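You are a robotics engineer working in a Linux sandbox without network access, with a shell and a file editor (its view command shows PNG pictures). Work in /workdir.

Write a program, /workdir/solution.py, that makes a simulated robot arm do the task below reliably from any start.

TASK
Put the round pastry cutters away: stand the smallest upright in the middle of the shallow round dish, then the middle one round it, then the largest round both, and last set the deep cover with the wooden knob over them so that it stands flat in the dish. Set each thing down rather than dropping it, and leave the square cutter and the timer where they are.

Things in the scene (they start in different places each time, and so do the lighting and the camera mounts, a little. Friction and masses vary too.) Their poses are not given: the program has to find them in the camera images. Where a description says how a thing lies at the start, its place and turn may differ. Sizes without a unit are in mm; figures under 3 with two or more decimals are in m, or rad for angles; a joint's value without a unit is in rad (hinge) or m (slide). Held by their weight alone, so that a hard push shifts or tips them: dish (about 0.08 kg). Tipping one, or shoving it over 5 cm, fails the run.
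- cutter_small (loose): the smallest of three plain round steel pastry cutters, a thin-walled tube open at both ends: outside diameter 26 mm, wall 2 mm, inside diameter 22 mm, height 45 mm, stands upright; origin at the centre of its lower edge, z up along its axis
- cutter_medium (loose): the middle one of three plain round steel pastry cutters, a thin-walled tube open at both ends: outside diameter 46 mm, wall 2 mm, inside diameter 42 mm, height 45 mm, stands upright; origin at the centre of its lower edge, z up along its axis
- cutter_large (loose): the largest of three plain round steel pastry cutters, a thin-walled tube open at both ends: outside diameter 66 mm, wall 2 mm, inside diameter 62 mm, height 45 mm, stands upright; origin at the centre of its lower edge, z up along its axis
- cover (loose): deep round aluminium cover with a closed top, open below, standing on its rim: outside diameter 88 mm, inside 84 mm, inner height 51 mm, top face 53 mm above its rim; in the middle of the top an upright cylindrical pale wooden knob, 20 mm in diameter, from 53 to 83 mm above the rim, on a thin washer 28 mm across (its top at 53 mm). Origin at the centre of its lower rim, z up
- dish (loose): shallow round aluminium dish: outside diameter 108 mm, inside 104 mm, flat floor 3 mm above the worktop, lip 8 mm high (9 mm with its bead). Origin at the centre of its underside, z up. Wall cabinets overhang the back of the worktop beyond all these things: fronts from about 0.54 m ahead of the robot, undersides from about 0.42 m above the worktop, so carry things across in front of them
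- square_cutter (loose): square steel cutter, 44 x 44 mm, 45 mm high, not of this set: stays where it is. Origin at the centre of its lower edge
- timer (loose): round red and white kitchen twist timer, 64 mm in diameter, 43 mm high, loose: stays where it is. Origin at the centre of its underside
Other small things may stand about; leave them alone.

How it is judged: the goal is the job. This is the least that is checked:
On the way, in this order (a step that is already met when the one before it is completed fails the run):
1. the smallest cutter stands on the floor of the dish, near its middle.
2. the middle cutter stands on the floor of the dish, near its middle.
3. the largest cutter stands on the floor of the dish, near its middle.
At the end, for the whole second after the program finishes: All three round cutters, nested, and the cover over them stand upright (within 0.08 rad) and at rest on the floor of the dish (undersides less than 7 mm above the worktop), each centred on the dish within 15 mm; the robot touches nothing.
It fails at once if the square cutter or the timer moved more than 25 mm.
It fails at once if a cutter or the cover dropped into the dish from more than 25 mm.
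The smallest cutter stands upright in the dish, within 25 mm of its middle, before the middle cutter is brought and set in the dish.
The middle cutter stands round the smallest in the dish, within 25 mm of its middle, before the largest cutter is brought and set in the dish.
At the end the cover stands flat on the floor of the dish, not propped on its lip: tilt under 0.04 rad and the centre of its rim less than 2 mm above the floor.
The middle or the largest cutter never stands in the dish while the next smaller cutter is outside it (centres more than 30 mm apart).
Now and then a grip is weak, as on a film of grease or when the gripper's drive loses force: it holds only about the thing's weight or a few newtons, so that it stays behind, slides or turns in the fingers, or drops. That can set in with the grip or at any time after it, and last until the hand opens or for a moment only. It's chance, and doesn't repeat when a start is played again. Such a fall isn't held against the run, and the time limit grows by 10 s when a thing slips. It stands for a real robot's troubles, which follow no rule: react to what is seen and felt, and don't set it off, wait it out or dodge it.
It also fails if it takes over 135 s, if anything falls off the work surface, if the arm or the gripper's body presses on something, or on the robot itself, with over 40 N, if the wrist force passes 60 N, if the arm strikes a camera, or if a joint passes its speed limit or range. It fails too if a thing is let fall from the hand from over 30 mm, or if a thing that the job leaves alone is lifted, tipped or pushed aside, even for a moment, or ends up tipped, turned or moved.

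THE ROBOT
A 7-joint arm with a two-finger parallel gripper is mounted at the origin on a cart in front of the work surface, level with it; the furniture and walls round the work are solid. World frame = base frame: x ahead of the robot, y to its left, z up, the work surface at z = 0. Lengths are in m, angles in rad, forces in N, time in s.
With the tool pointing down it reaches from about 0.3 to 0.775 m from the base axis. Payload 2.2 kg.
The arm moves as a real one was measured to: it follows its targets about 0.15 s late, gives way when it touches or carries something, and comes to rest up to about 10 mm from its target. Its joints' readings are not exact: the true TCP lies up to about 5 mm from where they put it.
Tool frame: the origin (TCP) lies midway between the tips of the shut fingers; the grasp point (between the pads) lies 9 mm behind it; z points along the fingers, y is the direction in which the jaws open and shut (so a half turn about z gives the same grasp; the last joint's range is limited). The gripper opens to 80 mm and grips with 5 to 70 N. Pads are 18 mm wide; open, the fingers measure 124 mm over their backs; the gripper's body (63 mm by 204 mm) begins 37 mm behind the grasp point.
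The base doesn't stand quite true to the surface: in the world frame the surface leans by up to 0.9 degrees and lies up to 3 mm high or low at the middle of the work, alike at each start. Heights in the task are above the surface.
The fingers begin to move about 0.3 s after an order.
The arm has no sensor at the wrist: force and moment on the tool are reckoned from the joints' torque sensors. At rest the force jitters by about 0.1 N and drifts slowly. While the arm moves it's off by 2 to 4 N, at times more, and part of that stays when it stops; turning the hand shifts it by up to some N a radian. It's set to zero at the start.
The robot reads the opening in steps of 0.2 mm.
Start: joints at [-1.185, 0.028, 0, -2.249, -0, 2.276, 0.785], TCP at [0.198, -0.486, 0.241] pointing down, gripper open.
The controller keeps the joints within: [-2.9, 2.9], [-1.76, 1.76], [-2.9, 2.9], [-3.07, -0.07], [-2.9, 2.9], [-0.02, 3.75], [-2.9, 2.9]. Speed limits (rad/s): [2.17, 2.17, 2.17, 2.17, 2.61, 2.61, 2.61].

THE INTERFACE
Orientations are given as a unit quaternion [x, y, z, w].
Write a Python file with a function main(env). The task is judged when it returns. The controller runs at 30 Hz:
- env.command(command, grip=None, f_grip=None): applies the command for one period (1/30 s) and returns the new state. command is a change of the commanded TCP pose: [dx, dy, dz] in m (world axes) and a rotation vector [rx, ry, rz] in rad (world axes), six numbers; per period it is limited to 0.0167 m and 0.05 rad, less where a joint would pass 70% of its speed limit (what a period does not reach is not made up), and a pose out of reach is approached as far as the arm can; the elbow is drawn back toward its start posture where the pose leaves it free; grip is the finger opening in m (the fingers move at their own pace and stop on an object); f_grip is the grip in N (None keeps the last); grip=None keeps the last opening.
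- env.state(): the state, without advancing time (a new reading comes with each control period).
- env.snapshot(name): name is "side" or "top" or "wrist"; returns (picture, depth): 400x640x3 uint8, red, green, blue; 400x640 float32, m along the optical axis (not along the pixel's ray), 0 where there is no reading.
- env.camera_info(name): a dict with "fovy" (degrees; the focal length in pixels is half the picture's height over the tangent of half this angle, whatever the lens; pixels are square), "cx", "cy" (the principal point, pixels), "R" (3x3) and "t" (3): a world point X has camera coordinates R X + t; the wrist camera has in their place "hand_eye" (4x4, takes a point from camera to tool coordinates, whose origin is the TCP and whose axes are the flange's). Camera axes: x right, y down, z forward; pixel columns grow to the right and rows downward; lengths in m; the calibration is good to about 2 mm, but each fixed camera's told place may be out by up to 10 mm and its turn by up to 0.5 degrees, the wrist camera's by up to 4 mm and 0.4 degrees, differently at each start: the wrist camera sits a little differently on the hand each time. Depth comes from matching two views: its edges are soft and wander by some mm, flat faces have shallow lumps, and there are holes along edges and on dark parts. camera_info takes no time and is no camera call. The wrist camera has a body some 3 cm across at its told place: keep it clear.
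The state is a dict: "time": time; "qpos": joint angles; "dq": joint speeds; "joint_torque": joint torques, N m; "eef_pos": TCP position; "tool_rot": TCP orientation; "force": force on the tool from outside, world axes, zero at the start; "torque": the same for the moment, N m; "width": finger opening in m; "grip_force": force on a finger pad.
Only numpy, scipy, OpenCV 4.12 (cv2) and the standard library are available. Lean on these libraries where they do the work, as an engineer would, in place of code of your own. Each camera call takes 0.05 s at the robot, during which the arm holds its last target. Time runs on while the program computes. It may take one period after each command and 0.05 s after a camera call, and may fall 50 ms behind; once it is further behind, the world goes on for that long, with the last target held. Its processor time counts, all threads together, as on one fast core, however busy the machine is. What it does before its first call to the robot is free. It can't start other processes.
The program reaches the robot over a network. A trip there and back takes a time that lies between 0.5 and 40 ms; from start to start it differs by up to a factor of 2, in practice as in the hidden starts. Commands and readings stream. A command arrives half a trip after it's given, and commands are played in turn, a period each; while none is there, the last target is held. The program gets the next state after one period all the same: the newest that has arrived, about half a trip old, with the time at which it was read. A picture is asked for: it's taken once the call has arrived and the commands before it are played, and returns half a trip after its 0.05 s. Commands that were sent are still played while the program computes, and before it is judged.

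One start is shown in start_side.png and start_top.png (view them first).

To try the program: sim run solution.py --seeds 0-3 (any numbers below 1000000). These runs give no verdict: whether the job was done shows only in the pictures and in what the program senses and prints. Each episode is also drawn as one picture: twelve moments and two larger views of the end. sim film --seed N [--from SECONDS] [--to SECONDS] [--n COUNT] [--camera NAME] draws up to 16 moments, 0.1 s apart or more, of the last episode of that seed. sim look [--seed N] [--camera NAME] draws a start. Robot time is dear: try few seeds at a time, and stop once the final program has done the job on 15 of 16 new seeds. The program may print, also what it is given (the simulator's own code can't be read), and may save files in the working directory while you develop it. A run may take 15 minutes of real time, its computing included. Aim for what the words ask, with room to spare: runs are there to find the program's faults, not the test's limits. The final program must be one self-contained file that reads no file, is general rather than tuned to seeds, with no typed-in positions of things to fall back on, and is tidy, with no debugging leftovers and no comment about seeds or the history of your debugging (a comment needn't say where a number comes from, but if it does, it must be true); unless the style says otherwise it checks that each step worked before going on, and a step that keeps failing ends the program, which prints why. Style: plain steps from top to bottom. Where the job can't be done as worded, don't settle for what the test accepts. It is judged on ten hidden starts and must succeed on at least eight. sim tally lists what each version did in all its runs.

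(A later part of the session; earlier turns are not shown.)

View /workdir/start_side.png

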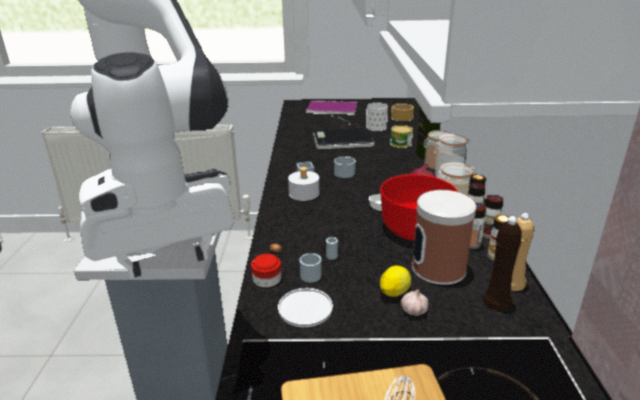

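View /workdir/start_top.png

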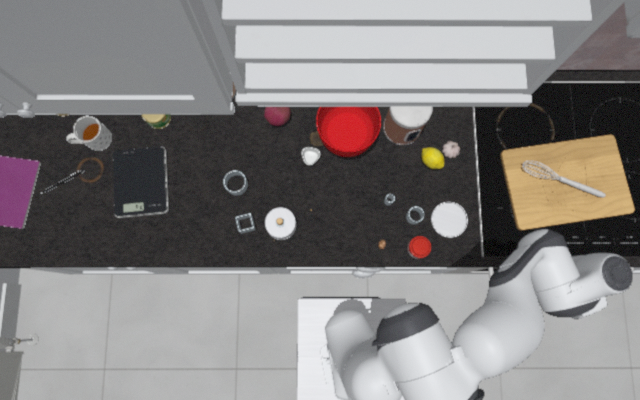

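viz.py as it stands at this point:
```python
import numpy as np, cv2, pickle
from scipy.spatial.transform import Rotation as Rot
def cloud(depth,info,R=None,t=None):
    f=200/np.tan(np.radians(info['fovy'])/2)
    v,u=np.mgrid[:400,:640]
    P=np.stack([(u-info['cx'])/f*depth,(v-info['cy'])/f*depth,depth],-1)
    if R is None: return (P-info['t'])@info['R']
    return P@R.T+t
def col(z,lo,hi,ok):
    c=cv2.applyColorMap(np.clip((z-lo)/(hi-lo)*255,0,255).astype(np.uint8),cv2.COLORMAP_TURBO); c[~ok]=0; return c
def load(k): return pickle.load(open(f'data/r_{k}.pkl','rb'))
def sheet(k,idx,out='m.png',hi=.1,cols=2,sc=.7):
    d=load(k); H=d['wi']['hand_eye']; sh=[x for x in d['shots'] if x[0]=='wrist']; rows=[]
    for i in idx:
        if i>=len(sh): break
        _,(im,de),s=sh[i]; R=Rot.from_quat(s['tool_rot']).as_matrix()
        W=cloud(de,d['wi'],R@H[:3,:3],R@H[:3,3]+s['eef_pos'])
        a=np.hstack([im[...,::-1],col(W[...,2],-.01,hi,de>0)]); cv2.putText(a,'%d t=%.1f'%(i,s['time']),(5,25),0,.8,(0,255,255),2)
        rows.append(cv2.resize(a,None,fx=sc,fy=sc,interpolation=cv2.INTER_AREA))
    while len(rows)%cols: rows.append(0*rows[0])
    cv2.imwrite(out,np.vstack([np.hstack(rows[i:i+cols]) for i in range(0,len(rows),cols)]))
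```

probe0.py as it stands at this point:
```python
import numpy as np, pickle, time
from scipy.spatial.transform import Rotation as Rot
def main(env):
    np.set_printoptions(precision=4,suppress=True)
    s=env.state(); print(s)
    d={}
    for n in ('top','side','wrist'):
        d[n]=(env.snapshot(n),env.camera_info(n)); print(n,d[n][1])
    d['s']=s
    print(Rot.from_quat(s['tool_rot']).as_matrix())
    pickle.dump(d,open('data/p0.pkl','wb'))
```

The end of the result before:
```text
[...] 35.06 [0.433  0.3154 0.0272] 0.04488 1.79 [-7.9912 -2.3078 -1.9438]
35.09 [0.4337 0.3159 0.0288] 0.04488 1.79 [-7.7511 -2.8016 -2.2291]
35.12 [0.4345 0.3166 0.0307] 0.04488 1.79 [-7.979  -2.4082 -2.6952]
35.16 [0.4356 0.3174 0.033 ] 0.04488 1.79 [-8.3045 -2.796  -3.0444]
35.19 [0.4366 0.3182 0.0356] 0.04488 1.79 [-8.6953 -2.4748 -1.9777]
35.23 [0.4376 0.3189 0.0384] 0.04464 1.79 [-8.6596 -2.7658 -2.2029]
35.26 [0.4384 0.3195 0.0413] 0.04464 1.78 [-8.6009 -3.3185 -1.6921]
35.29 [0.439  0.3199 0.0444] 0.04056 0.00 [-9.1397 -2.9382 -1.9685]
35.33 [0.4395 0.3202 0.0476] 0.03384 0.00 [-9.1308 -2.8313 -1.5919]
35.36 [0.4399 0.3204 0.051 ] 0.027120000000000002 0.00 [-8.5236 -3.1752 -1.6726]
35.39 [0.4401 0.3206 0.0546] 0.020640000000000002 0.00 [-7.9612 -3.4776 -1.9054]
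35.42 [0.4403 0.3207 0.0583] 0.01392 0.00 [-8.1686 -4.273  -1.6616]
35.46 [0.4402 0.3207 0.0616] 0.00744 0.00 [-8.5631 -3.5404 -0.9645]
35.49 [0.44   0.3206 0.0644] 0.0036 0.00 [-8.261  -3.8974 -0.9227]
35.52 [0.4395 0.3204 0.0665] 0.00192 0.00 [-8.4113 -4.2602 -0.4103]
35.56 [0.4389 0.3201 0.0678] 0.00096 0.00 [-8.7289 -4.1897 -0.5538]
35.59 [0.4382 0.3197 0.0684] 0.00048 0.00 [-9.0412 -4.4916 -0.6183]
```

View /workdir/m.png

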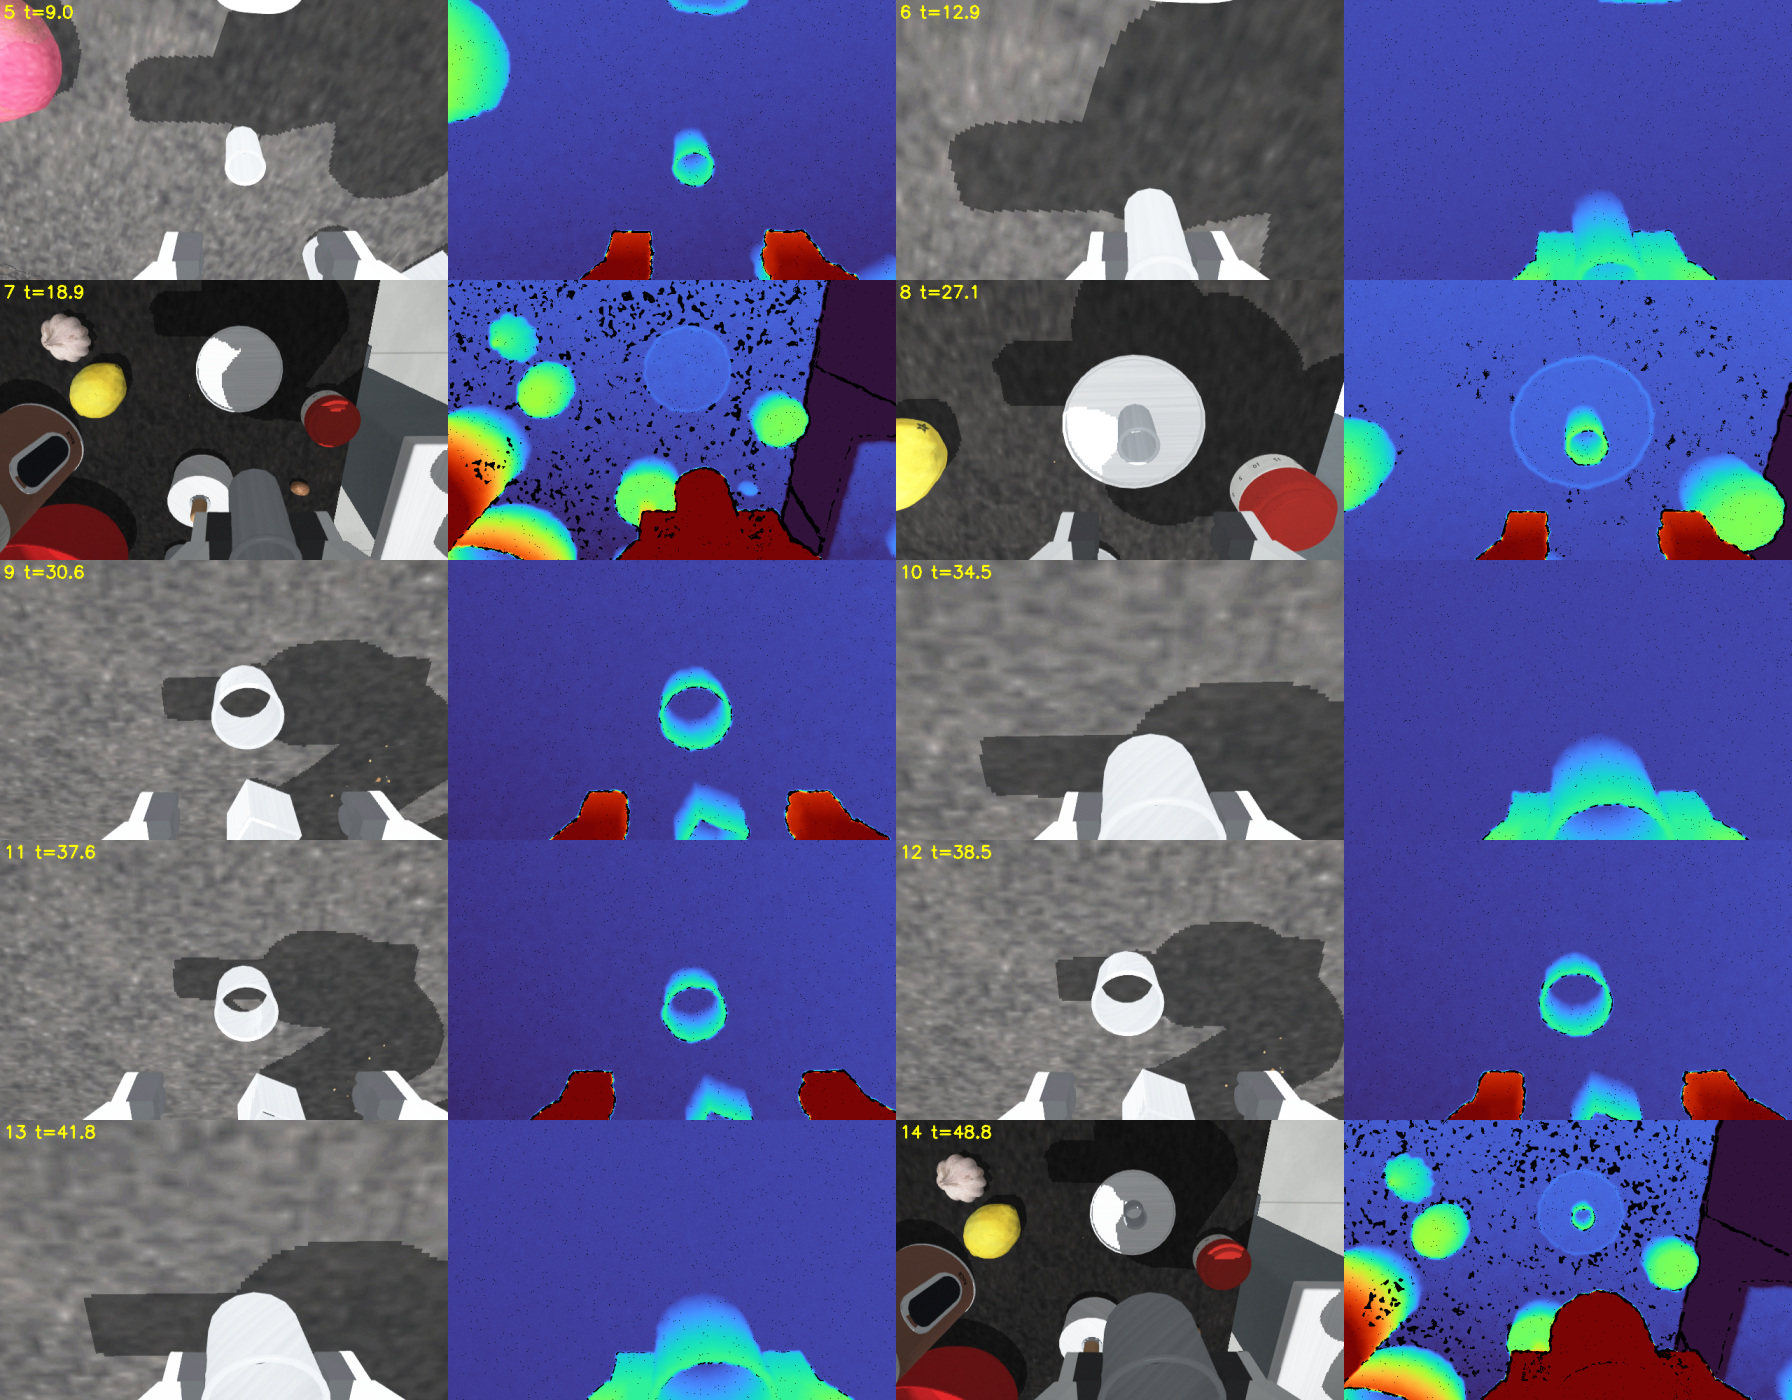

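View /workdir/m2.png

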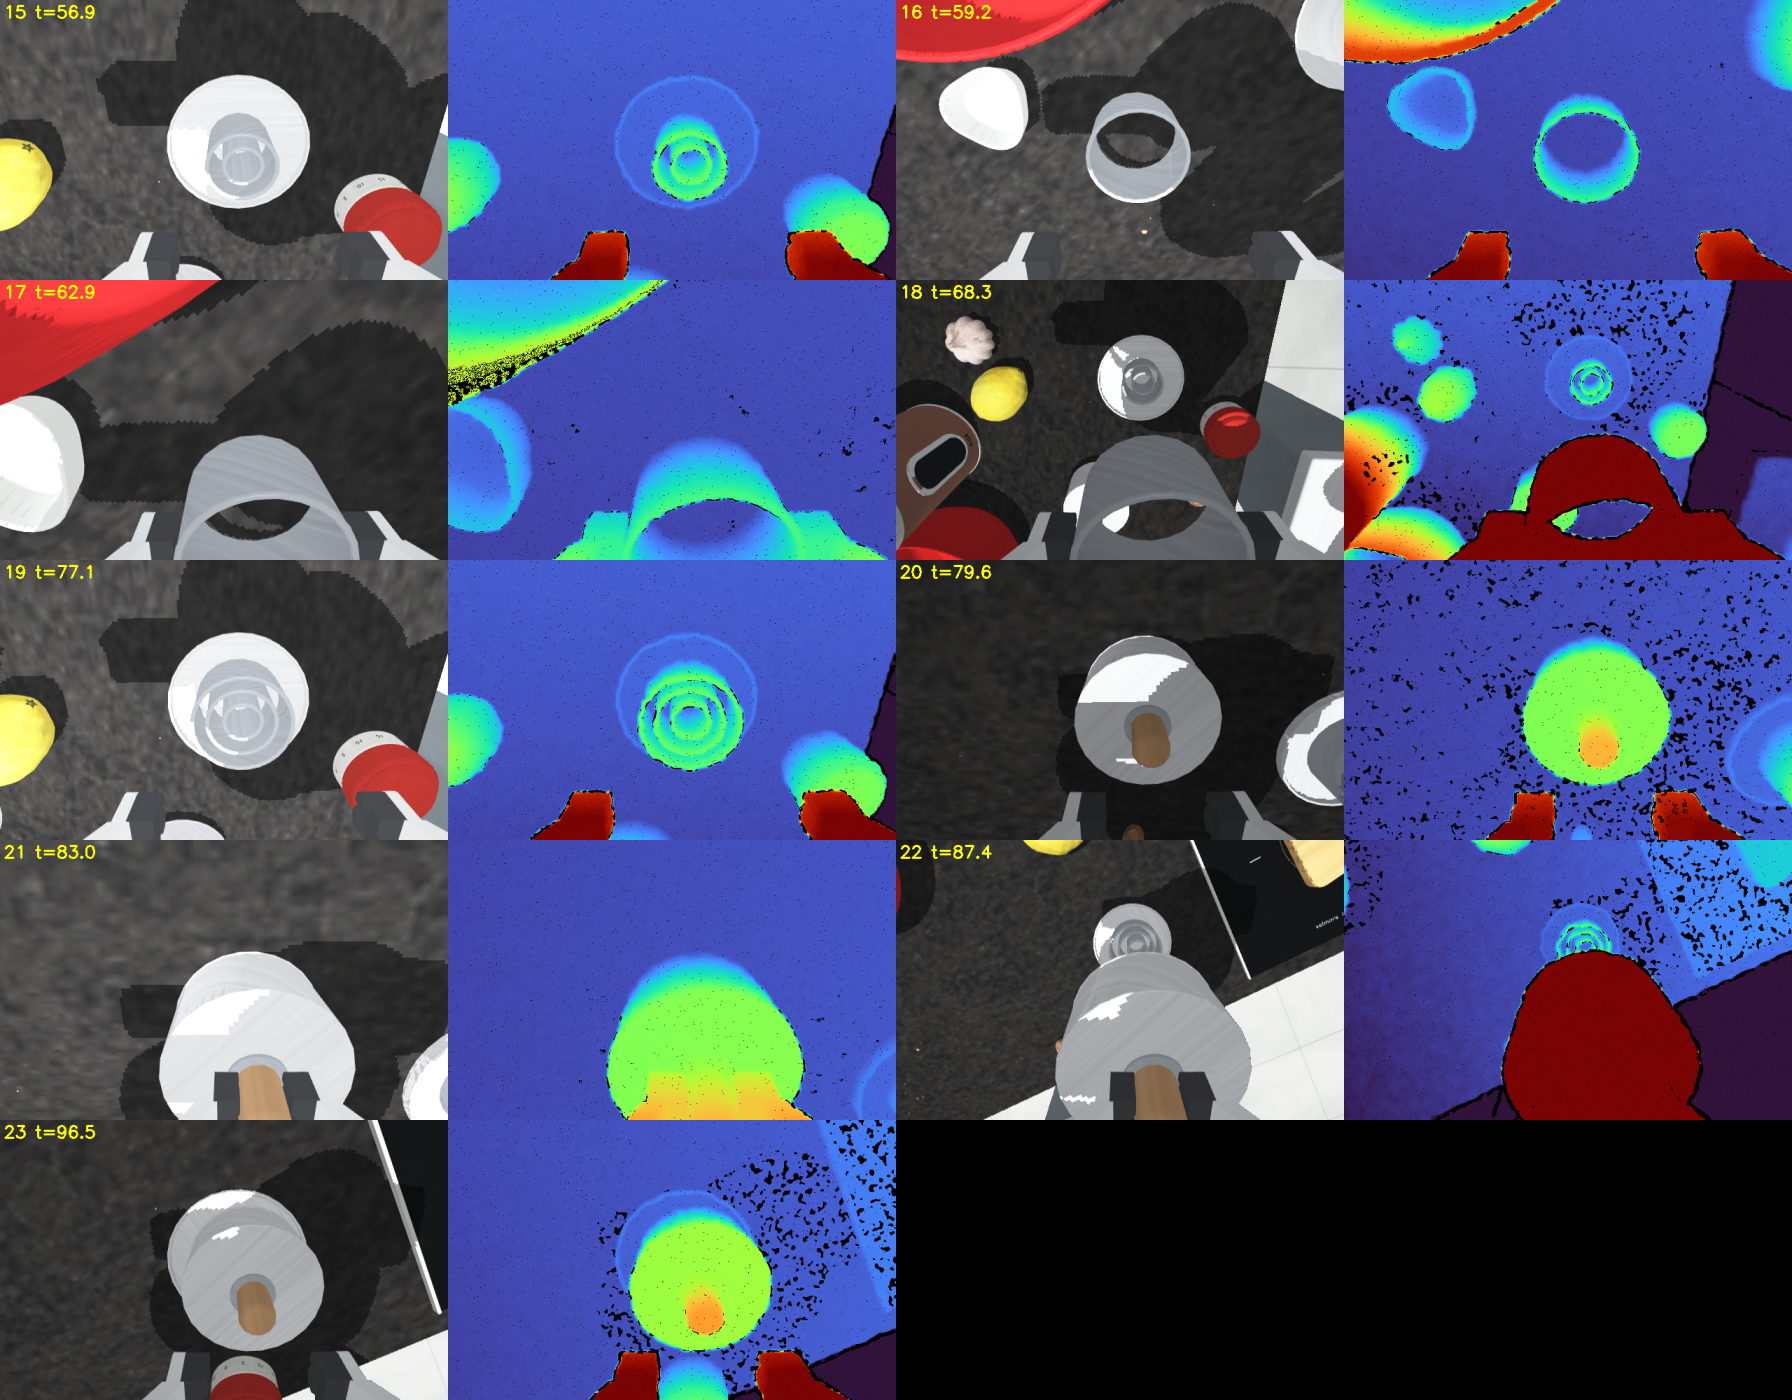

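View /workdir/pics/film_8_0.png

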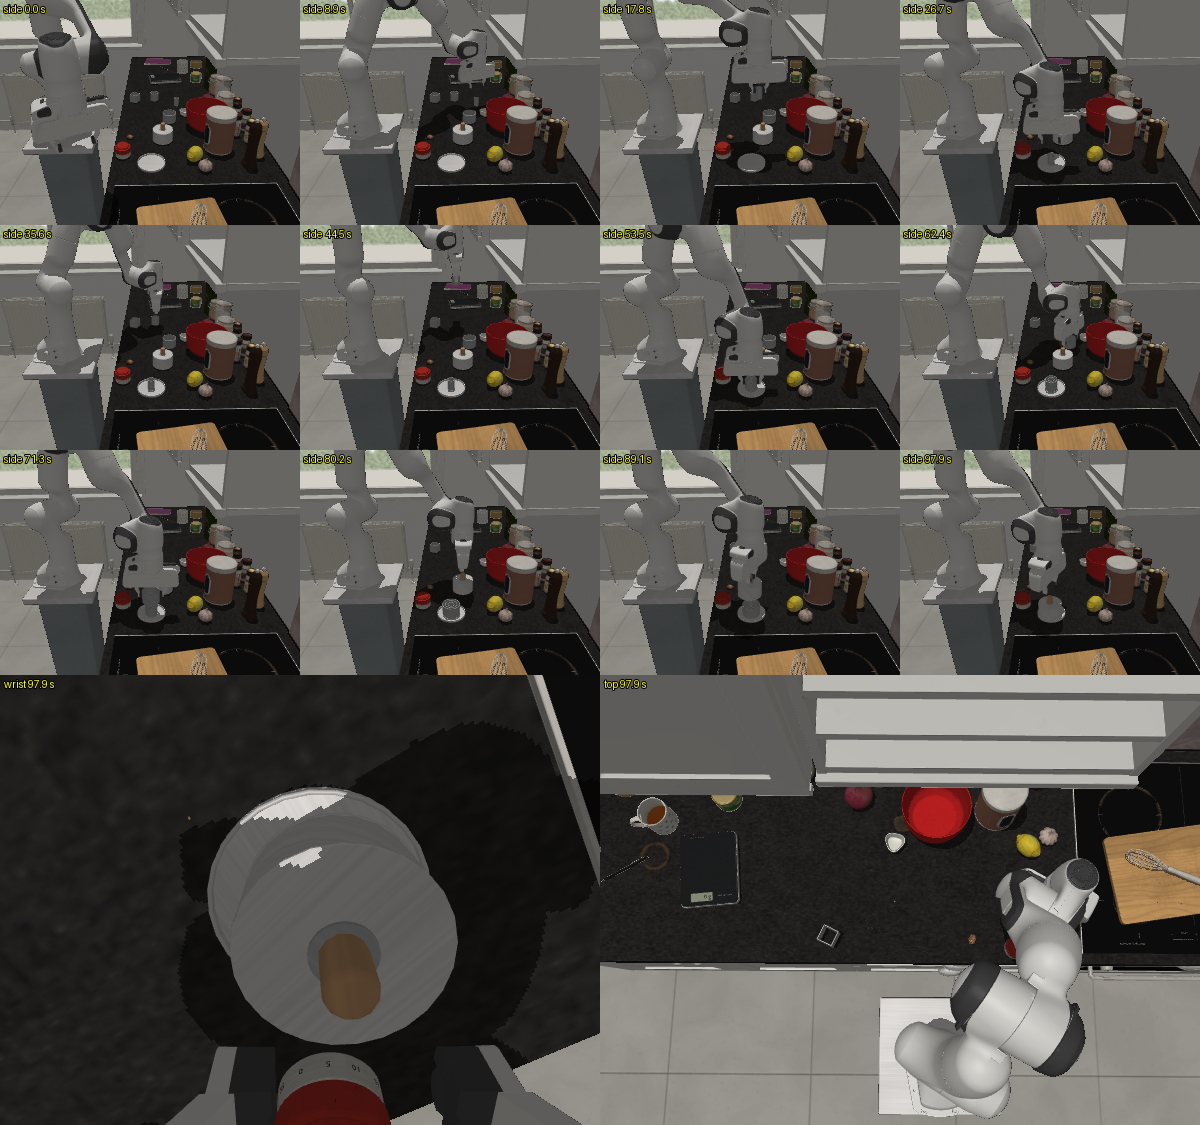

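```bash
cd /workdir; rm -f pics/look_*; for s in $(seq 100 139); do sim look --seed $s --camera top; done | awk '{print $2}' > looks.txt; python3 - <<'E'
from viz import *
d=pickle.load(open('data/p0.pkl','rb'))
(im,de),info=d['top']; ref=cv2.cvtColor(im,cv2.COLOR_RGB2GRAY)
f=200/np.tan(np.radians(info['fovy'])/2)
X,Y=np.meshgrid(np.arange(0.72,0.2,-.001),np.arange(0.7,-.5,-.001),indexing='ij')
P=np.stack([X-.007,Y+.013,0*X+.03],-1)@info['R'].T+info['t']
mx,my=(P[...,0]/P[...,2]*f+info['cx']).astype('f'),(P[...,1]/P[...,2]*f+info['cy']).astype('f')
S=cv2.SIFT_create(); mask=np.zeros((400,640),np.uint8); mask[100:275]=255
k0,d0=S.detectAndCompute(ref,mask); out=[]
for fn in open('looks.txt').read().split():
    a=cv2.imread(fn); k,dd=S.detectAndCompute(cv2.cvtColor(a,cv2.COLOR_BGR2GRAY),mask)
    m=cv2.BFMatcher(crossCheck=True).match(dd,d0)
    M,_=cv2.estimateAffinePartial2D(np.float32([k[x.queryIdx].pt for x in m]),np.float32([k0[x.trainIdx].pt for x in m]))
    out.append(cv2.remap(cv2.warpAffine(a,M,(640,400)),mx,my,cv2.INTER_CUBIC))
o=np.max(out,0)
for x in np.arange(.3,.7,.05):
  r=int(round((.72-x)*1000)); cv2.line(o,(0,r),(1300,r),(0,120,0)); cv2.putText(o,'%.2f'%x,(0,r),0,.5,(0,255,255))
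for y in np.arange(-.4,.7,.1):
  r=int(round((.7-y)*1000)); cv2.line(o,(r,0),(r,650),(0,120,0)); cv2.putText(o,'%.1f'%y,(r,15),0,.5,(0,255,255))
sm=[cv2.resize(a,None,fx=1/4,fy=1/4,interpolation=cv2.INTER_AREA) for a in out]
cv2.imwrite('m.png',np.vstack([o]+[np.hstack(sm[i:i+4]) for i in range(0,40,4)]))
# side elevation
o=np.zeros((800,1500,3),np.uint8)
for n,c in (('top',(0,255,0)),('side',(0,160,255))):
  (im,de),info=d[n]; W=cloud(de,info)[de>0]
  for j,(a,b) in enumerate(((-.4,-.05),(-.05,.33),(.38,.6))):
    Q=W[(W[:,1]>a)&(W[:,1]<b)&(W[:,0]>.4)&(W[:,0]<.89)&(W[:,2]>-.01)&(W[:,2]<.78)]
    o[(789-Q[:,2]*1000).astype(int),((Q[:,0]-.4)*1000).astype(int)+500*j]=c
for z in range(0,800,100): cv2.line(o,(0,789-z),(1500,789-z),(70,70,70))
for x in range(0,1500,100): cv2.line(o,(x,0),(x,800),(70,70,70)); cv2.putText(o,'%.1f'%(.4+x%500/1000),(x,15),0,.5,(255,255,255))
cv2.imwrite('m2.png',o)
E
```

View /workdir/m.png

View /workdir/m2.png

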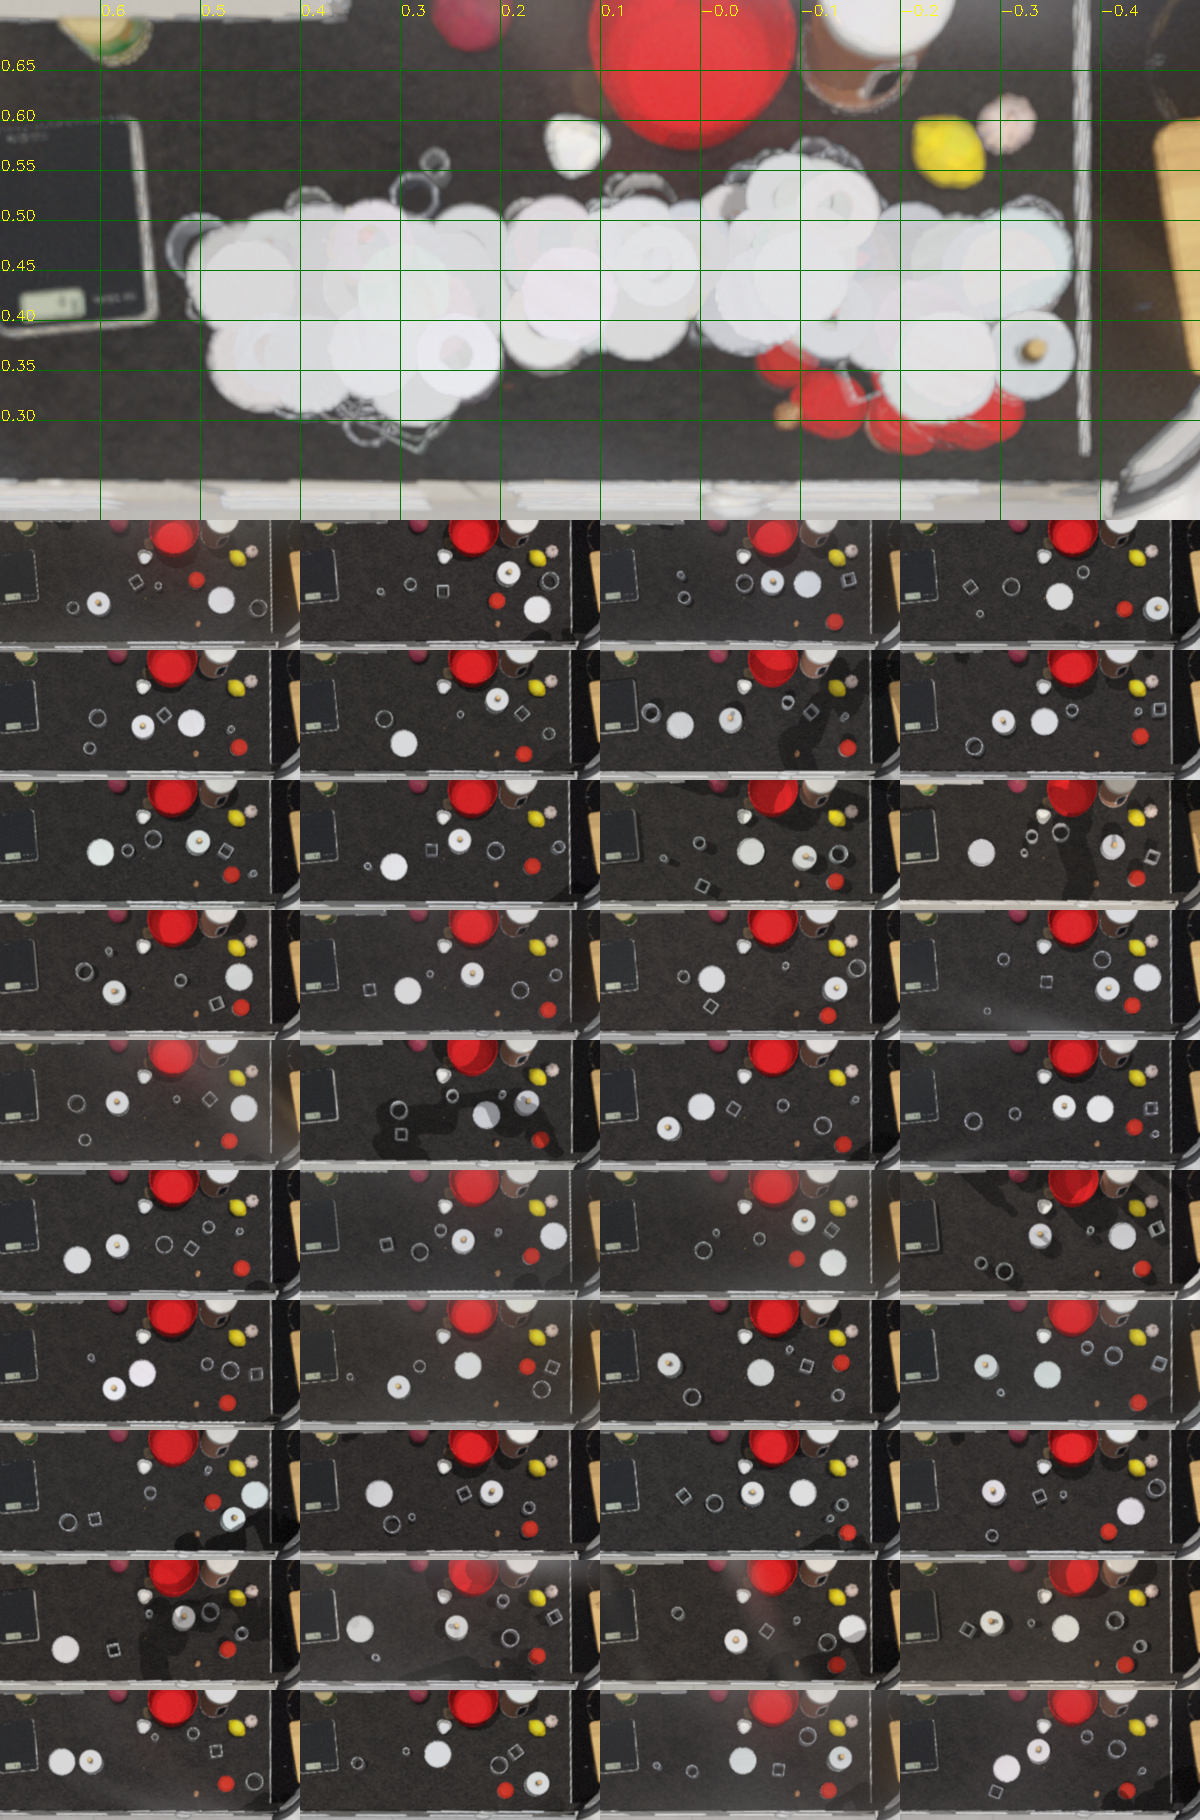

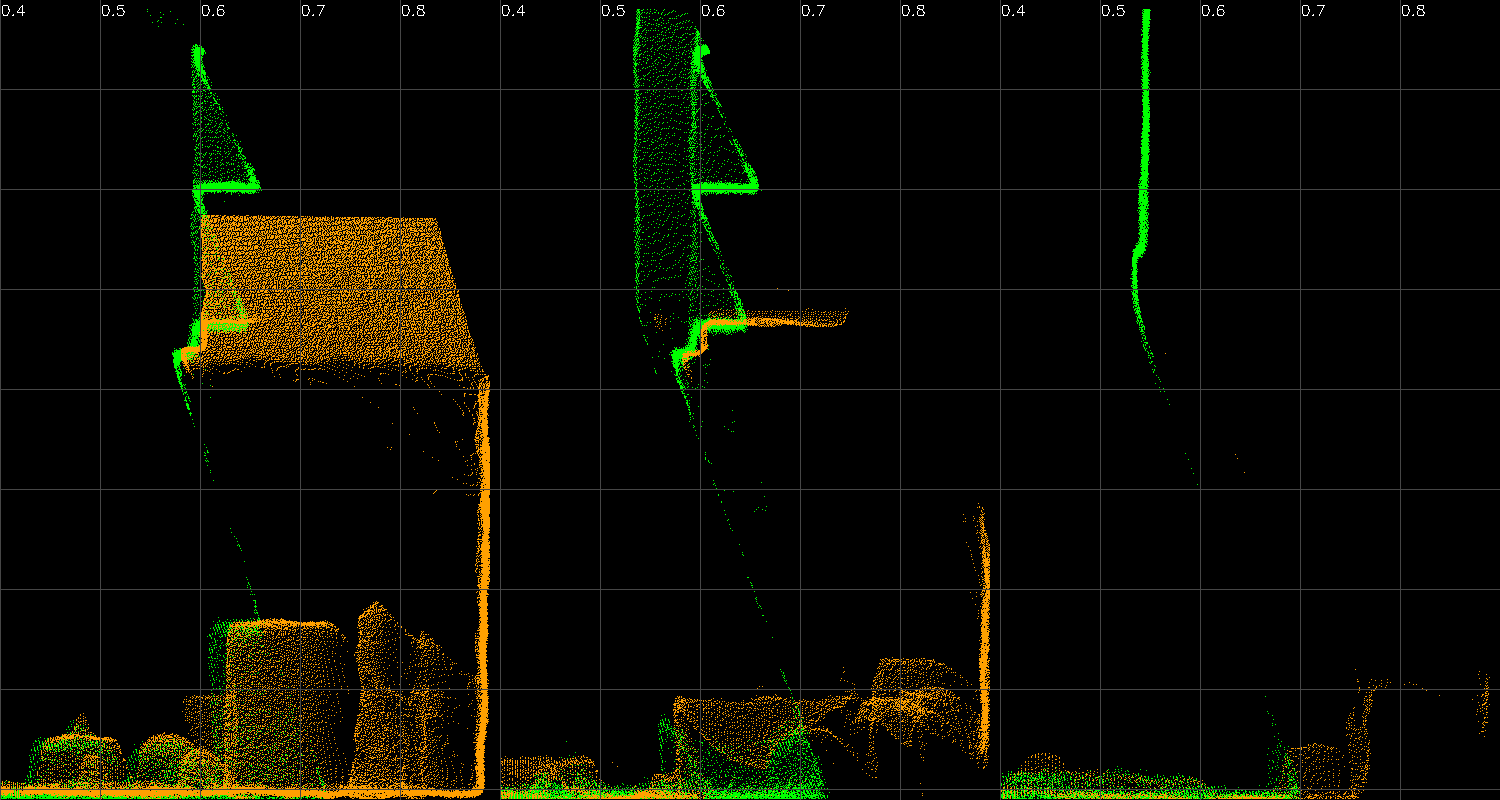

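```bash
cd /workdir; cat > an3.py <<'E'
from viz import *
import sys
np.set_printoptions(precision=1,suppress=True,linewidth=190,sign=' ',floatmode='fixed')
d=load(sys.argv[1]); a,b=float(sys.argv[2]),float(sys.argv[3])
p=np.cumsum([c[:3] for c,k,s in d['log']],0)+d['shots'][0][2]['eef_pos']
for i,(c,k,s) in enumerate(d['log']):
  if a<s['time']<b and i%int(sys.argv[4])==0: print('%.2f'%s['time'],s['eef_pos']*1000,(p[i]-s['eef_pos'])*1000,'%.1f %.1f'%(s['width']*1000,s['grip_force']),s['force'],np.round(s['qpos']*1000).astype(int))
E
python3 an3.py 9151 71.5 77.2 3; echo; python3 an3.py 5917 66 71 3
```

```text
71.58 [ 400.0 -272.1   86.9] [ 3.5 -1.3  3.9] 66.2 35.0 [ 2.6 -0.5 -1.0] [ -511   249   -79 -2459    -7  2716  1793]
71.68 [ 400.2 -272.1   87.0] [ 3.1 -1.3  4.4] 66.2 35.0 [ 2.6 -0.5 -1.1] [ -515   249   -75 -2459    -7  2716  1792]
71.78 [ 400.3 -272.2   87.0] [ 2.7 -1.3  4.5] 66.2 35.0 [ 2.7 -0.5 -1.2] [ -518   249   -72 -2459    -7  2716  1788]
71.88 [ 400.3 -272.3   87.1] [ 2.3 -1.1  2.6] 66.2 35.0 [ 2.8 -0.6 -1.1] [ -520   249   -70 -2459    -7  2716  1784]
71.98 [ 400.3 -272.3   87.0] [ 2.1 -1.1 -0.9] 66.2 35.0 [ 2.8 -0.8 -1.1] [ -523   249   -68 -2459    -7  2716  1781]
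72.08 [ 400.2 -272.4   87.0] [ 1.8 -1.0 -4.9] 66.2 35.0 [ 3.0 -1.0 -1.0] [ -525   249   -66 -2459    -7  2716  1778]
72.18 [ 399.7 -272.1   86.5] [ 2.1 -1.4 -8.3] 66.2 35.0 [ 3.1 -0.6 -1.0] [ -527   250   -64 -2460    -7  2716  1775]
72.28 [ 398.7 -271.5   84.1] [ 2.9 -2.1 -9.9] 66.2 35.0 [ 2.6 -0.5 -1.3] [ -529   254   -63 -2462    -7  2722  1774]
72.38 [ 398.0 -271.1   80.0] [ 3.8 -2.8 -9.8] 66.2 35.0 [ 3.0 -0.5 -1.7] [ -530   263   -62 -2463    -7  2732  1773]
72.48 [ 397.6 -271.0   75.4] [ 4.5 -3.3 -9.2] 66.2 35.0 [ 3.6 -0.7 -1.4] [ -531   275   -61 -2463    -7  2745  1773]
72.58 [ 397.4 -271.0   70.9] [ 5.2 -3.8 -8.6] 66.2 35.0 [ 3.7 -1.2 -1.8] [ -531   287   -61 -2463    -7  2757  1773]
72.68 [ 397.1 -271.0   66.9] [ 5.9 -4.3 -8.2] 66.2 35.0 [ 2.6 -1.1 -1.2] [ -532   298   -60 -2463    -7  2769  1773]
72.78 [ 396.9 -271.0   63.3] [ 6.6 -4.8 -7.9] 66.2 35.0 [ 2.5 -1.2 -0.9] [ -532   307   -60 -2463    -7  2780  1773]
72.88 [ 397.0 -271.3   60.1] [ 7.1 -5.1 -7.9] 66.2 35.0 [ 2.0 -0.4 -1.0] [ -533   317   -59 -2462    -7  2789  1773]
72.98 [ 397.6 -271.8   57.1] [ 7.0 -5.1 -8.6] 66.2 35.0 [ 2.4 -0.4 -1.7] [ -533   326   -59 -2458    -7  2795  1773]
73.08 [ 398.1 -272.3   54.0] [ 6.8 -4.9 -9.5] 66.2 35.0 [ 2.3 -0.6 -1.4] [ -534   336   -58 -2454    -7  2801  1773]
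73.18 [ 398.6 -272.7   50.5] [  6.5  -4.7 -10.0] 66.2 35.0 [ 2.0 -0.4 -1.6] [ -534   347   -58 -2449    -7  2807  1773]
73.28 [ 398.8 -273.1   46.5] [  6.4  -4.5 -10.0] 66.2 35.0 [ 2.2 -0.5 -0.9] [ -535   360   -57 -2445    -7  2814  1773]
73.38 [ 398.9 -273.3   42.3] [ 6.2 -4.3 -9.5] 66.2 35.0 [ 1.2 -1.6 -2.0] [ -536   372   -56 -2441    -7  2821  1773]
73.48 [ 399.0 -273.5   38.2] [ 6.2 -4.2 -7.9] 66.2 35.0 [ 1.1 -1.4 -1.0] [ -537   384   -56 -2438    -7  2829  1773]
73.58 [ 399.1 -273.7   34.5] [ 6.0 -4.0 -5.8] 66.2 35.0 [ 1.0 -1.6 -2.5] [ -538   395   -55 -2435    -7  2837  1773]
73.68 [ 399.3 -273.9   31.8] [ 5.8 -3.7 -3.1] 66.2 35.0 [ 1.6 -1.2 -2.2] [ -539   403   -54 -2432    -7  2843  1773]
73.78 [ 399.5 -274.1   30.3] [ 5.4 -3.3 -1.6] 66.2 35.0 [ 1.5 -0.8 -1.9] [ -539   408   -53 -2430    -7  2846  1773]
73.88 [ 399.9 -274.3   30.3] [ 5.0 -3.1 -1.6] 66.2 35.0 [ 1.3 -0.8 -2.0] [ -540   409   -53 -2429    -7  2847  1773]
73.98 [ 400.0 -274.3   30.3] [ 4.9 -3.1 -1.6] 66.2 35.0 [ 1.1 -0.8 -2.0] [ -541   409   -52 -2429    -7  2847  1773]
74.08 [ 400.0 -274.3   30.3] [ 4.9 -3.1 -1.6] 66.2 35.0 [ 1.1 -1.0 -1.9] [ -541   409   -52 -2429    -7  2847  1773]
74.18 [ 400.1 -274.3   30.3] [ 4.8 -3.1 -1.6] 69.6 0.0 [ 1.0 -0.9 -1.1] [ -541   409   -51 -2429    -7  2847  1773]
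74.28 [ 400.3 -274.5   30.5] [ 4.6 -2.9 -1.8] 77.8 0.0 [ 0.9 -0.9 -1.3] [ -542   409   -51 -2429    -7  2847  1773]
74.38 [ 400.4 -274.5   30.5] [ 4.5 -2.9 -1.8] 79.7 0.0 [ 0.8 -1.1 -1.2] [ -542   409   -51 -2428    -7  2847  1773]
74.48 [ 400.4 -274.5   30.5] [ 4.5 -2.9 -1.8] 79.9 0.0 [ 0.8 -1.0 -1.2] [ -542   409   -50 -2428    -7  2847  1773]
74.58 [ 400.4 -274.5   30.5] [ 4.1 -2.6 -0.6] 79.9 0.0 [ 0.7 -1.0 -1.1] [ -543   409   -50 -2428    -7  2847  1773]
74.68 [ 400.4 -274.5   30.5] [ 3.7 -2.2  2.4] 79.9 0.0 [ 0.8 -1.0 -1.2] [ -543   409   -50 -2428    -7  2847  1773]
74.78 [ 400.6 -274.6   30.6] [ 3.1 -1.8  7.0] 79.9 0.0 [ 0.6 -0.8 -1.3] [ -543   409   -50 -2428    -7  2847  1773]
74.88 [ 401.4 -275.1   31.1] [ 1.8 -0.8 11.0] 79.9 0.0 [ 0.8 -0.8 -2.0] [ -543   409   -50 -2426    -7  2847  1773]
74.98 [ 402.6 -275.8   32.8] [-0.2  0.6 12.2] 79.9 0.0 [ 0.2 -0.0 -2.3] [ -543   406   -50 -2425    -7  2847  1773]
75.08 [ 404.5 -276.9   36.4] [-3.2  2.5  9.6] 79.9 0.0 [ 1.1 -0.0 -2.0] [ -543   399   -50 -2425    -7  2847  1773]
75.18 [ 405.8 -277.7   39.6] [-6.1  4.4  7.1] 79.9 0.0 [ 1.7  0.1 -2.3] [ -543   391   -50 -2427    -7  2847  1773]
75.28 [ 405.0 -277.1   40.8] [-7.2  5.0  6.6] 79.9 0.0 [ 1.6  0.0 -2.6] [ -543   386   -50 -2431    -7  2847  1773]
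75.38 [ 403.3 -275.9   40.9] [-6.9  4.8  7.4] 79.9 0.0 [ 1.3  0.2 -2.1] [ -543   383   -50 -2437    -7  2847  1773]
75.48 [ 401.5 -274.6   40.9] [-6.1  4.3  8.6] 79.9 0.0 [ 1.2  0.1 -2.8] [ -543   379   -50 -2441    -7  2843  1773]
75.58 [ 400.3 -273.7   41.7] [-5.4  3.8 11.1] 79.9 0.0 [ 1.4 -0.1 -2.4] [ -543   375   -50 -2443    -7  2837  1773]
75.68 [ 399.6 -273.2   43.3] [-5.0  3.5 12.9] 79.9 0.0 [ 1.7 -0.7 -1.9] [ -543   369   -50 -2444    -7  2828  1773]
75.78 [ 399.5 -273.1   46.3] [-5.1  3.5 12.1] 79.9 0.0 [ 1.8 -0.0 -1.5] [ -543   361   -50 -2445    -7  2817  1773]
75.88 [ 399.6 -273.0   50.1] [-5.3  3.5  9.6] 79.9 0.0 [ 2.2 -0.3 -1.3] [ -543   350   -50 -2446    -7  2805  1773]
75.98 [ 399.3 -272.7   53.1] [-5.1  3.2  6.6] 79.9 0.0 [ 1.3 -0.1 -1.4] [ -543   341   -50 -2447    -7  2797  1773]
76.08 [ 398.7 -272.3   54.6] [-4.5  2.8  5.1] 79.9 0.0 [ 1.0 -0.1 -1.1] [ -543   336   -50 -2450    -7  2792  1773]
76.18 [ 398.2 -271.9   54.6] [-4.0  2.5  9.3] 79.9 0.0 [ 1.1 -0.2 -1.6] [ -543   335   -50 -2451    -7  2792  1773]
76.28 [ 398.0 -271.8   54.6] [-3.8  2.7 20.6] 79.9 0.0 [ 0.9  0.1 -1.9] [ -543   334   -50 -2452    -7  2792  1773]
76.38 [ 398.6 -272.0   57.6] [-4.3  3.2 32.7] 79.9 0.0 [ 1.2  0.1 -2.2] [ -543   327   -49 -2452    -7  2785  1773]
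76.48 [ 400.2 -272.6   67.2] [-5.8  4.1 37.3] 79.9 0.0 [ 1.4 -0.5 -3.0] [ -543   303   -49 -2452    -7  2763  1773]
76.58 [ 402.2 -273.2   83.2] [-7.8  5.0 30.6] 79.9 0.0 [ 1.0 -0.4 -2.2] [ -543   263   -49 -2452    -8  2725  1773]
76.68 [ 403.2 -273.2  100.5] [-8.7  5.0 15.2] 79.9 0.0 [ 1.0 -0.3 -0.5] [ -543   219   -48 -2453    -8  2682  1773]
76.78 [ 402.0 -272.0  112.4] [-7.5  3.8  3.3] 79.9 0.0 [ 0.6 -0.5 -0.3] [ -543   185   -48 -2458    -9  2653  1773]
76.88 [ 399.6 -270.3  115.5] [-5.1  2.1  0.2] 79.9 0.0 [-0.1 -0.0 -0.6] [ -543   171   -48 -2467    -9  2645  1773]
76.98 [ 397.5 -268.9  114.1] [-3.1  0.8  1.6] 79.9 0.0 [-0.1 -0.1 -1.6] [ -543   170   -48 -2472   -10  2645  1773]
77.16 [ 396.8 -268.3  113.4] [-2.3  0.3  2.3] 79.9 0.0 [-0.3 -0.2 -1.4] [ -543   170   -48 -2474   -10  2645  1773]

66.04 [ 433.8  368.0   72.8] [ 5.9  6.5 -2.4] 66.7 22.4 [-2.1 10.2 -1.2] [  706   459     1 -2145   -55  2601   317]
66.14 [ 434.1  368.3   72.4] [ 6.6  7.0 -2.9] 66.7 22.4 [-2.2 10.3 -1.0] [  706   460     1 -2144   -55  2603   317]
66.24 [ 435.0  369.0   72.4] [ 6.6  7.0 -4.5] 66.7 22.4 [-2.1 10.2 -0.8] [  706   462     1 -2141   -55  2603   317]
66.34 [ 436.0  369.8   71.9] [ 6.2  6.7 -7.0] 66.7 22.4 [-2.4 10.3 -0.4] [  706   466     1 -2137   -55  2603   317]
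66.44 [ 436.6  370.2   70.1] [ 5.9  6.5 -9.2] 66.7 22.4 [-2.9 10.1 -0.7] [  706   472     1 -2132   -55  2603   317]
66.54 [ 436.8  370.3   66.9] [ 6.0  6.6 -9.9] 66.7 22.4 [-2.3 10.7 -0.3] [  706   481     1 -2127   -55  2604   317]
66.64 [ 437.1  370.4   62.6] [ 6.0  6.6 -9.6] 66.7 22.4 [-2.3 11.1 -1.2] [  706   491     1 -2123   -55  2607   317]
66.74 [ 437.4  370.5   58.1] [ 5.8  6.6 -9.1] 66.7 22.4 [-2.3 11.3 -1.5] [  706   503     1 -2119   -55  2613   317]
66.84 [ 437.7  370.7   53.8] [ 5.6  6.4 -8.8] 66.7 22.4 [-2.7 11.3 -2.2] [  706   513     0 -2115   -55  2620   317]
66.94 [ 437.9  370.8   49.8] [ 5.4  6.2 -8.8] 66.7 22.4 [-2.9 10.0 -1.9] [  706   523     0 -2113   -55  2628   317]
67.04 [ 438.0  370.8   45.9] [ 5.3  6.1 -9.0] 66.7 22.4 [-3.0 10.1 -1.4] [  706   532     0 -2111   -55  2635   317]
67.14 [ 438.0  370.8   42.0] [ 5.3  6.0 -9.1] 66.7 22.4 [-3.1 10.3 -0.6] [  706   541     0 -2109   -55  2643   317]
67.24 [ 437.9  370.7   38.1] [ 5.4  6.0 -8.6] 66.7 22.4 [-2.9  9.9 -0.5] [  706   550    -1 -2108   -53  2651   317]
67.34 [ 437.8  370.6   34.1] [ 5.5  5.9 -7.0] 66.7 22.4 [-3.1  9.6 -1.0] [  706   559    -1 -2106   -52  2659   317]
67.44 [ 437.9  370.6   30.7] [ 5.4  5.9 -5.0] 66.7 22.4 [-3.0  9.1 -1.7] [  706   567    -1 -2104   -52  2665   317]
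67.54 [ 438.1  370.7   28.4] [ 5.2  5.7 -2.6] 66.7 22.4 [-3.3  9.1 -1.2] [  706   573    -1 -2102   -51  2670   317]
67.64 [ 438.4  370.9   27.4] [ 4.8  5.3 -1.6] 66.7 22.4 [-3.4  9.2 -1.5] [  706   576    -1 -2101   -51  2672   317]
67.74 [ 438.7  371.1   27.5] [ 4.6  5.1 -1.7] 66.7 22.4 [-3.2  9.5 -1.3] [  706   576    -1 -2100   -50  2672   317]
67.84 [ 438.8  371.3   27.6] [ 4.4  5.0 -1.9] 66.7 22.4 [-3.2  9.7 -1.3] [  706   576    -1 -2099   -50  2672   317]
67.94 [ 438.8  371.3   27.6] [ 4.4  5.0 -1.9] 66.7 22.4 [-3.1  9.5 -1.2] [  706   576    -1 -2099   -50  2672   317]
68.04 [ 438.9  371.3   27.7] [ 4.3  5.0 -1.9] 70.8 0.0 [-2.9  9.5 -0.7] [  706   576    -1 -2099   -49  2672   317]
68.14 [ 439.2  371.5   28.0] [ 4.0  4.7 -2.2] 78.2 0.0 [-2.9  9.9 -0.4] [  706   576    -1 -2098   -49  2672   317]
68.24 [ 439.3  371.6   28.0] [ 3.9  4.7 -2.3] 79.7 0.0 [-2.8  9.8 -0.4] [  706   576    -2 -2098   -49  2672   317]
68.34 [ 439.3  371.6   28.0] [ 3.9  4.7 -2.2] 79.9 0.0 [-2.9 10.0 -0.4] [  706   576    -2 -2098   -49  2672   317]
68.44 [ 439.3  371.6   28.0] [ 3.5  4.4 -1.0] 79.9 0.0 [-2.9  9.9 -0.5] [  706   576    -2 -2098   -48  2672   317]
68.54 [ 439.4  371.6   28.0] [ 3.1  4.1  1.9] 79.9 0.0 [-2.8  9.9 -0.5] [  706   576    -2 -2098   -48  2672   317]
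68.64 [ 439.6  371.8   28.3] [ 2.4  3.6  6.4] 79.9 0.0 [-2.9  9.8 -0.4] [  706   576    -2 -2098   -48  2672   317]
68.74 [ 440.6  372.7   29.1] [ 0.8  2.4  9.7] 79.9 0.0 [-3.2  9.6 -1.2] [  706   576    -2 -2095   -48  2672   317]
68.84 [ 441.9  373.7   31.1] [-1.3  0.6  9.7] 79.9 0.0 [-3.7  9.4 -1.1] [  706   574    -2 -2093   -48  2672   317]
68.94 [ 443.1  374.8   34.3] [-3.8 -1.4  7.3] 79.9 0.0 [-4.0  9.5 -0.6] [  706   568    -2 -2093   -48  2672   317]
69.04 [ 444.0  375.6   36.7] [-6.2 -3.3  5.6] 79.9 0.0 [-3.3  8.9  0.4] [  706   564    -2 -2094   -48  2672   317]
69.14 [ 443.5  375.1   37.1] [-7.4 -4.2  5.9] 79.9 0.0 [-3.3  8.5  0.7] [  706   561    -2 -2096   -48  2672   317]
69.24 [ 442.2  374.0   36.8] [-7.6 -4.2  6.9] 79.9 0.0 [-3.6  8.9  1.0] [  706   559    -2 -2101   -48  2672   316]
69.34 [ 440.9  372.9   36.9] [-7.3 -3.9  7.8] 79.9 0.0 [-3.5  8.5  1.2] [  706   556    -2 -2105   -48  2670   315]
69.44 [ 439.7  371.8   37.7] [-7.0 -3.2  9.5] 79.9 0.0 [-3.9  8.4  1.4] [  706   552    -2 -2109   -48  2666   314]
69.54 [ 439.0  371.1   39.3] [-6.7 -2.6 12.0] 79.9 0.0 [-3.8  8.9  1.0] [  706   547    -2 -2111   -48  2659   312]
69.64 [ 438.7  370.7   42.1] [-6.7 -2.3 12.1] 79.9 0.0 [-3.7  8.3  0.5] [  706   540    -2 -2112   -48  2651   311]
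69.74 [ 438.7  370.6   46.1] [-7.0 -2.1 10.1] 79.9 0.0 [-3.2  8.4  0.2] [  706   531    -2 -2113   -48  2641   311]
69.84 [ 438.5  370.3   49.8] [-7.1 -1.7  7.0] 79.9 0.0 [-3.6  8.7 -0.1] [  706   522    -2 -2115   -48  2632   310]
69.94 [ 438.1  369.8   52.0] [-6.9 -1.0  4.8] 79.9 0.0 [-3.5  8.9  0.1] [  706   516    -2 -2117   -48  2627   310]
70.04 [ 437.5  369.4   52.4] [-6.4 -0.4  4.9] 79.9 0.0 [-3.1  9.0 -0.1] [  706   514    -2 -2119   -48  2626   310]
70.14 [ 437.0  369.2   52.1] [-6.0 -0.0 12.0] 79.9 0.0 [-3.0  8.7  0.0] [  706   514    -2 -2120   -48  2626   310]
70.24 [ 437.1  369.6   52.9] [-6.2 -0.1 24.2] 79.9 0.0 [-2.9  9.1 -0.6] [  706   513    -2 -2120   -48  2625   310]
70.34 [ 437.9  370.4   58.9] [-7.2 -0.6 33.6] 79.9 0.0 [-3.6  8.9 -2.1] [  707   501    -2 -2120   -48  2615   310]
70.44 [ 439.3  371.6   72.3] [-8.7 -1.6 33.2] 79.9 0.0 [-3.3  9.5 -2.1] [  707   474    -2 -2120   -48  2591   310]
70.54 [ 440.3  372.7   90.1] [-9.8 -2.5 22.2] 79.9 0.0 [-1.3  9.6  0.4] [  708   437    -2 -2120   -48  2556   310]
70.64 [ 439.9  372.9  105.8] [-9.4 -2.7  7.0] 79.9 0.0 [-2.3 10.1 -0.1] [  709   404    -2 -2122   -47  2524   309]
70.74 [ 438.1  371.8  113.2] [-7.6 -1.6 -0.4] 79.9 0.0 [-2.5  9.9 -0.6] [  710   385    -2 -2128   -46  2508   309]
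70.84 [ 436.1  370.2  112.6] [-5.7  0.0  0.2] 79.9 0.0 [-1.6 10.4 -1.6] [  710   382    -2 -2134   -45  2507   309]
70.94 [ 434.5  368.8  111.0] [-4.1  1.4  1.8] 79.9 0.0 [-1.8 10.2 -2.0] [  710   382    -2 -2139   -45  2507   309]
```

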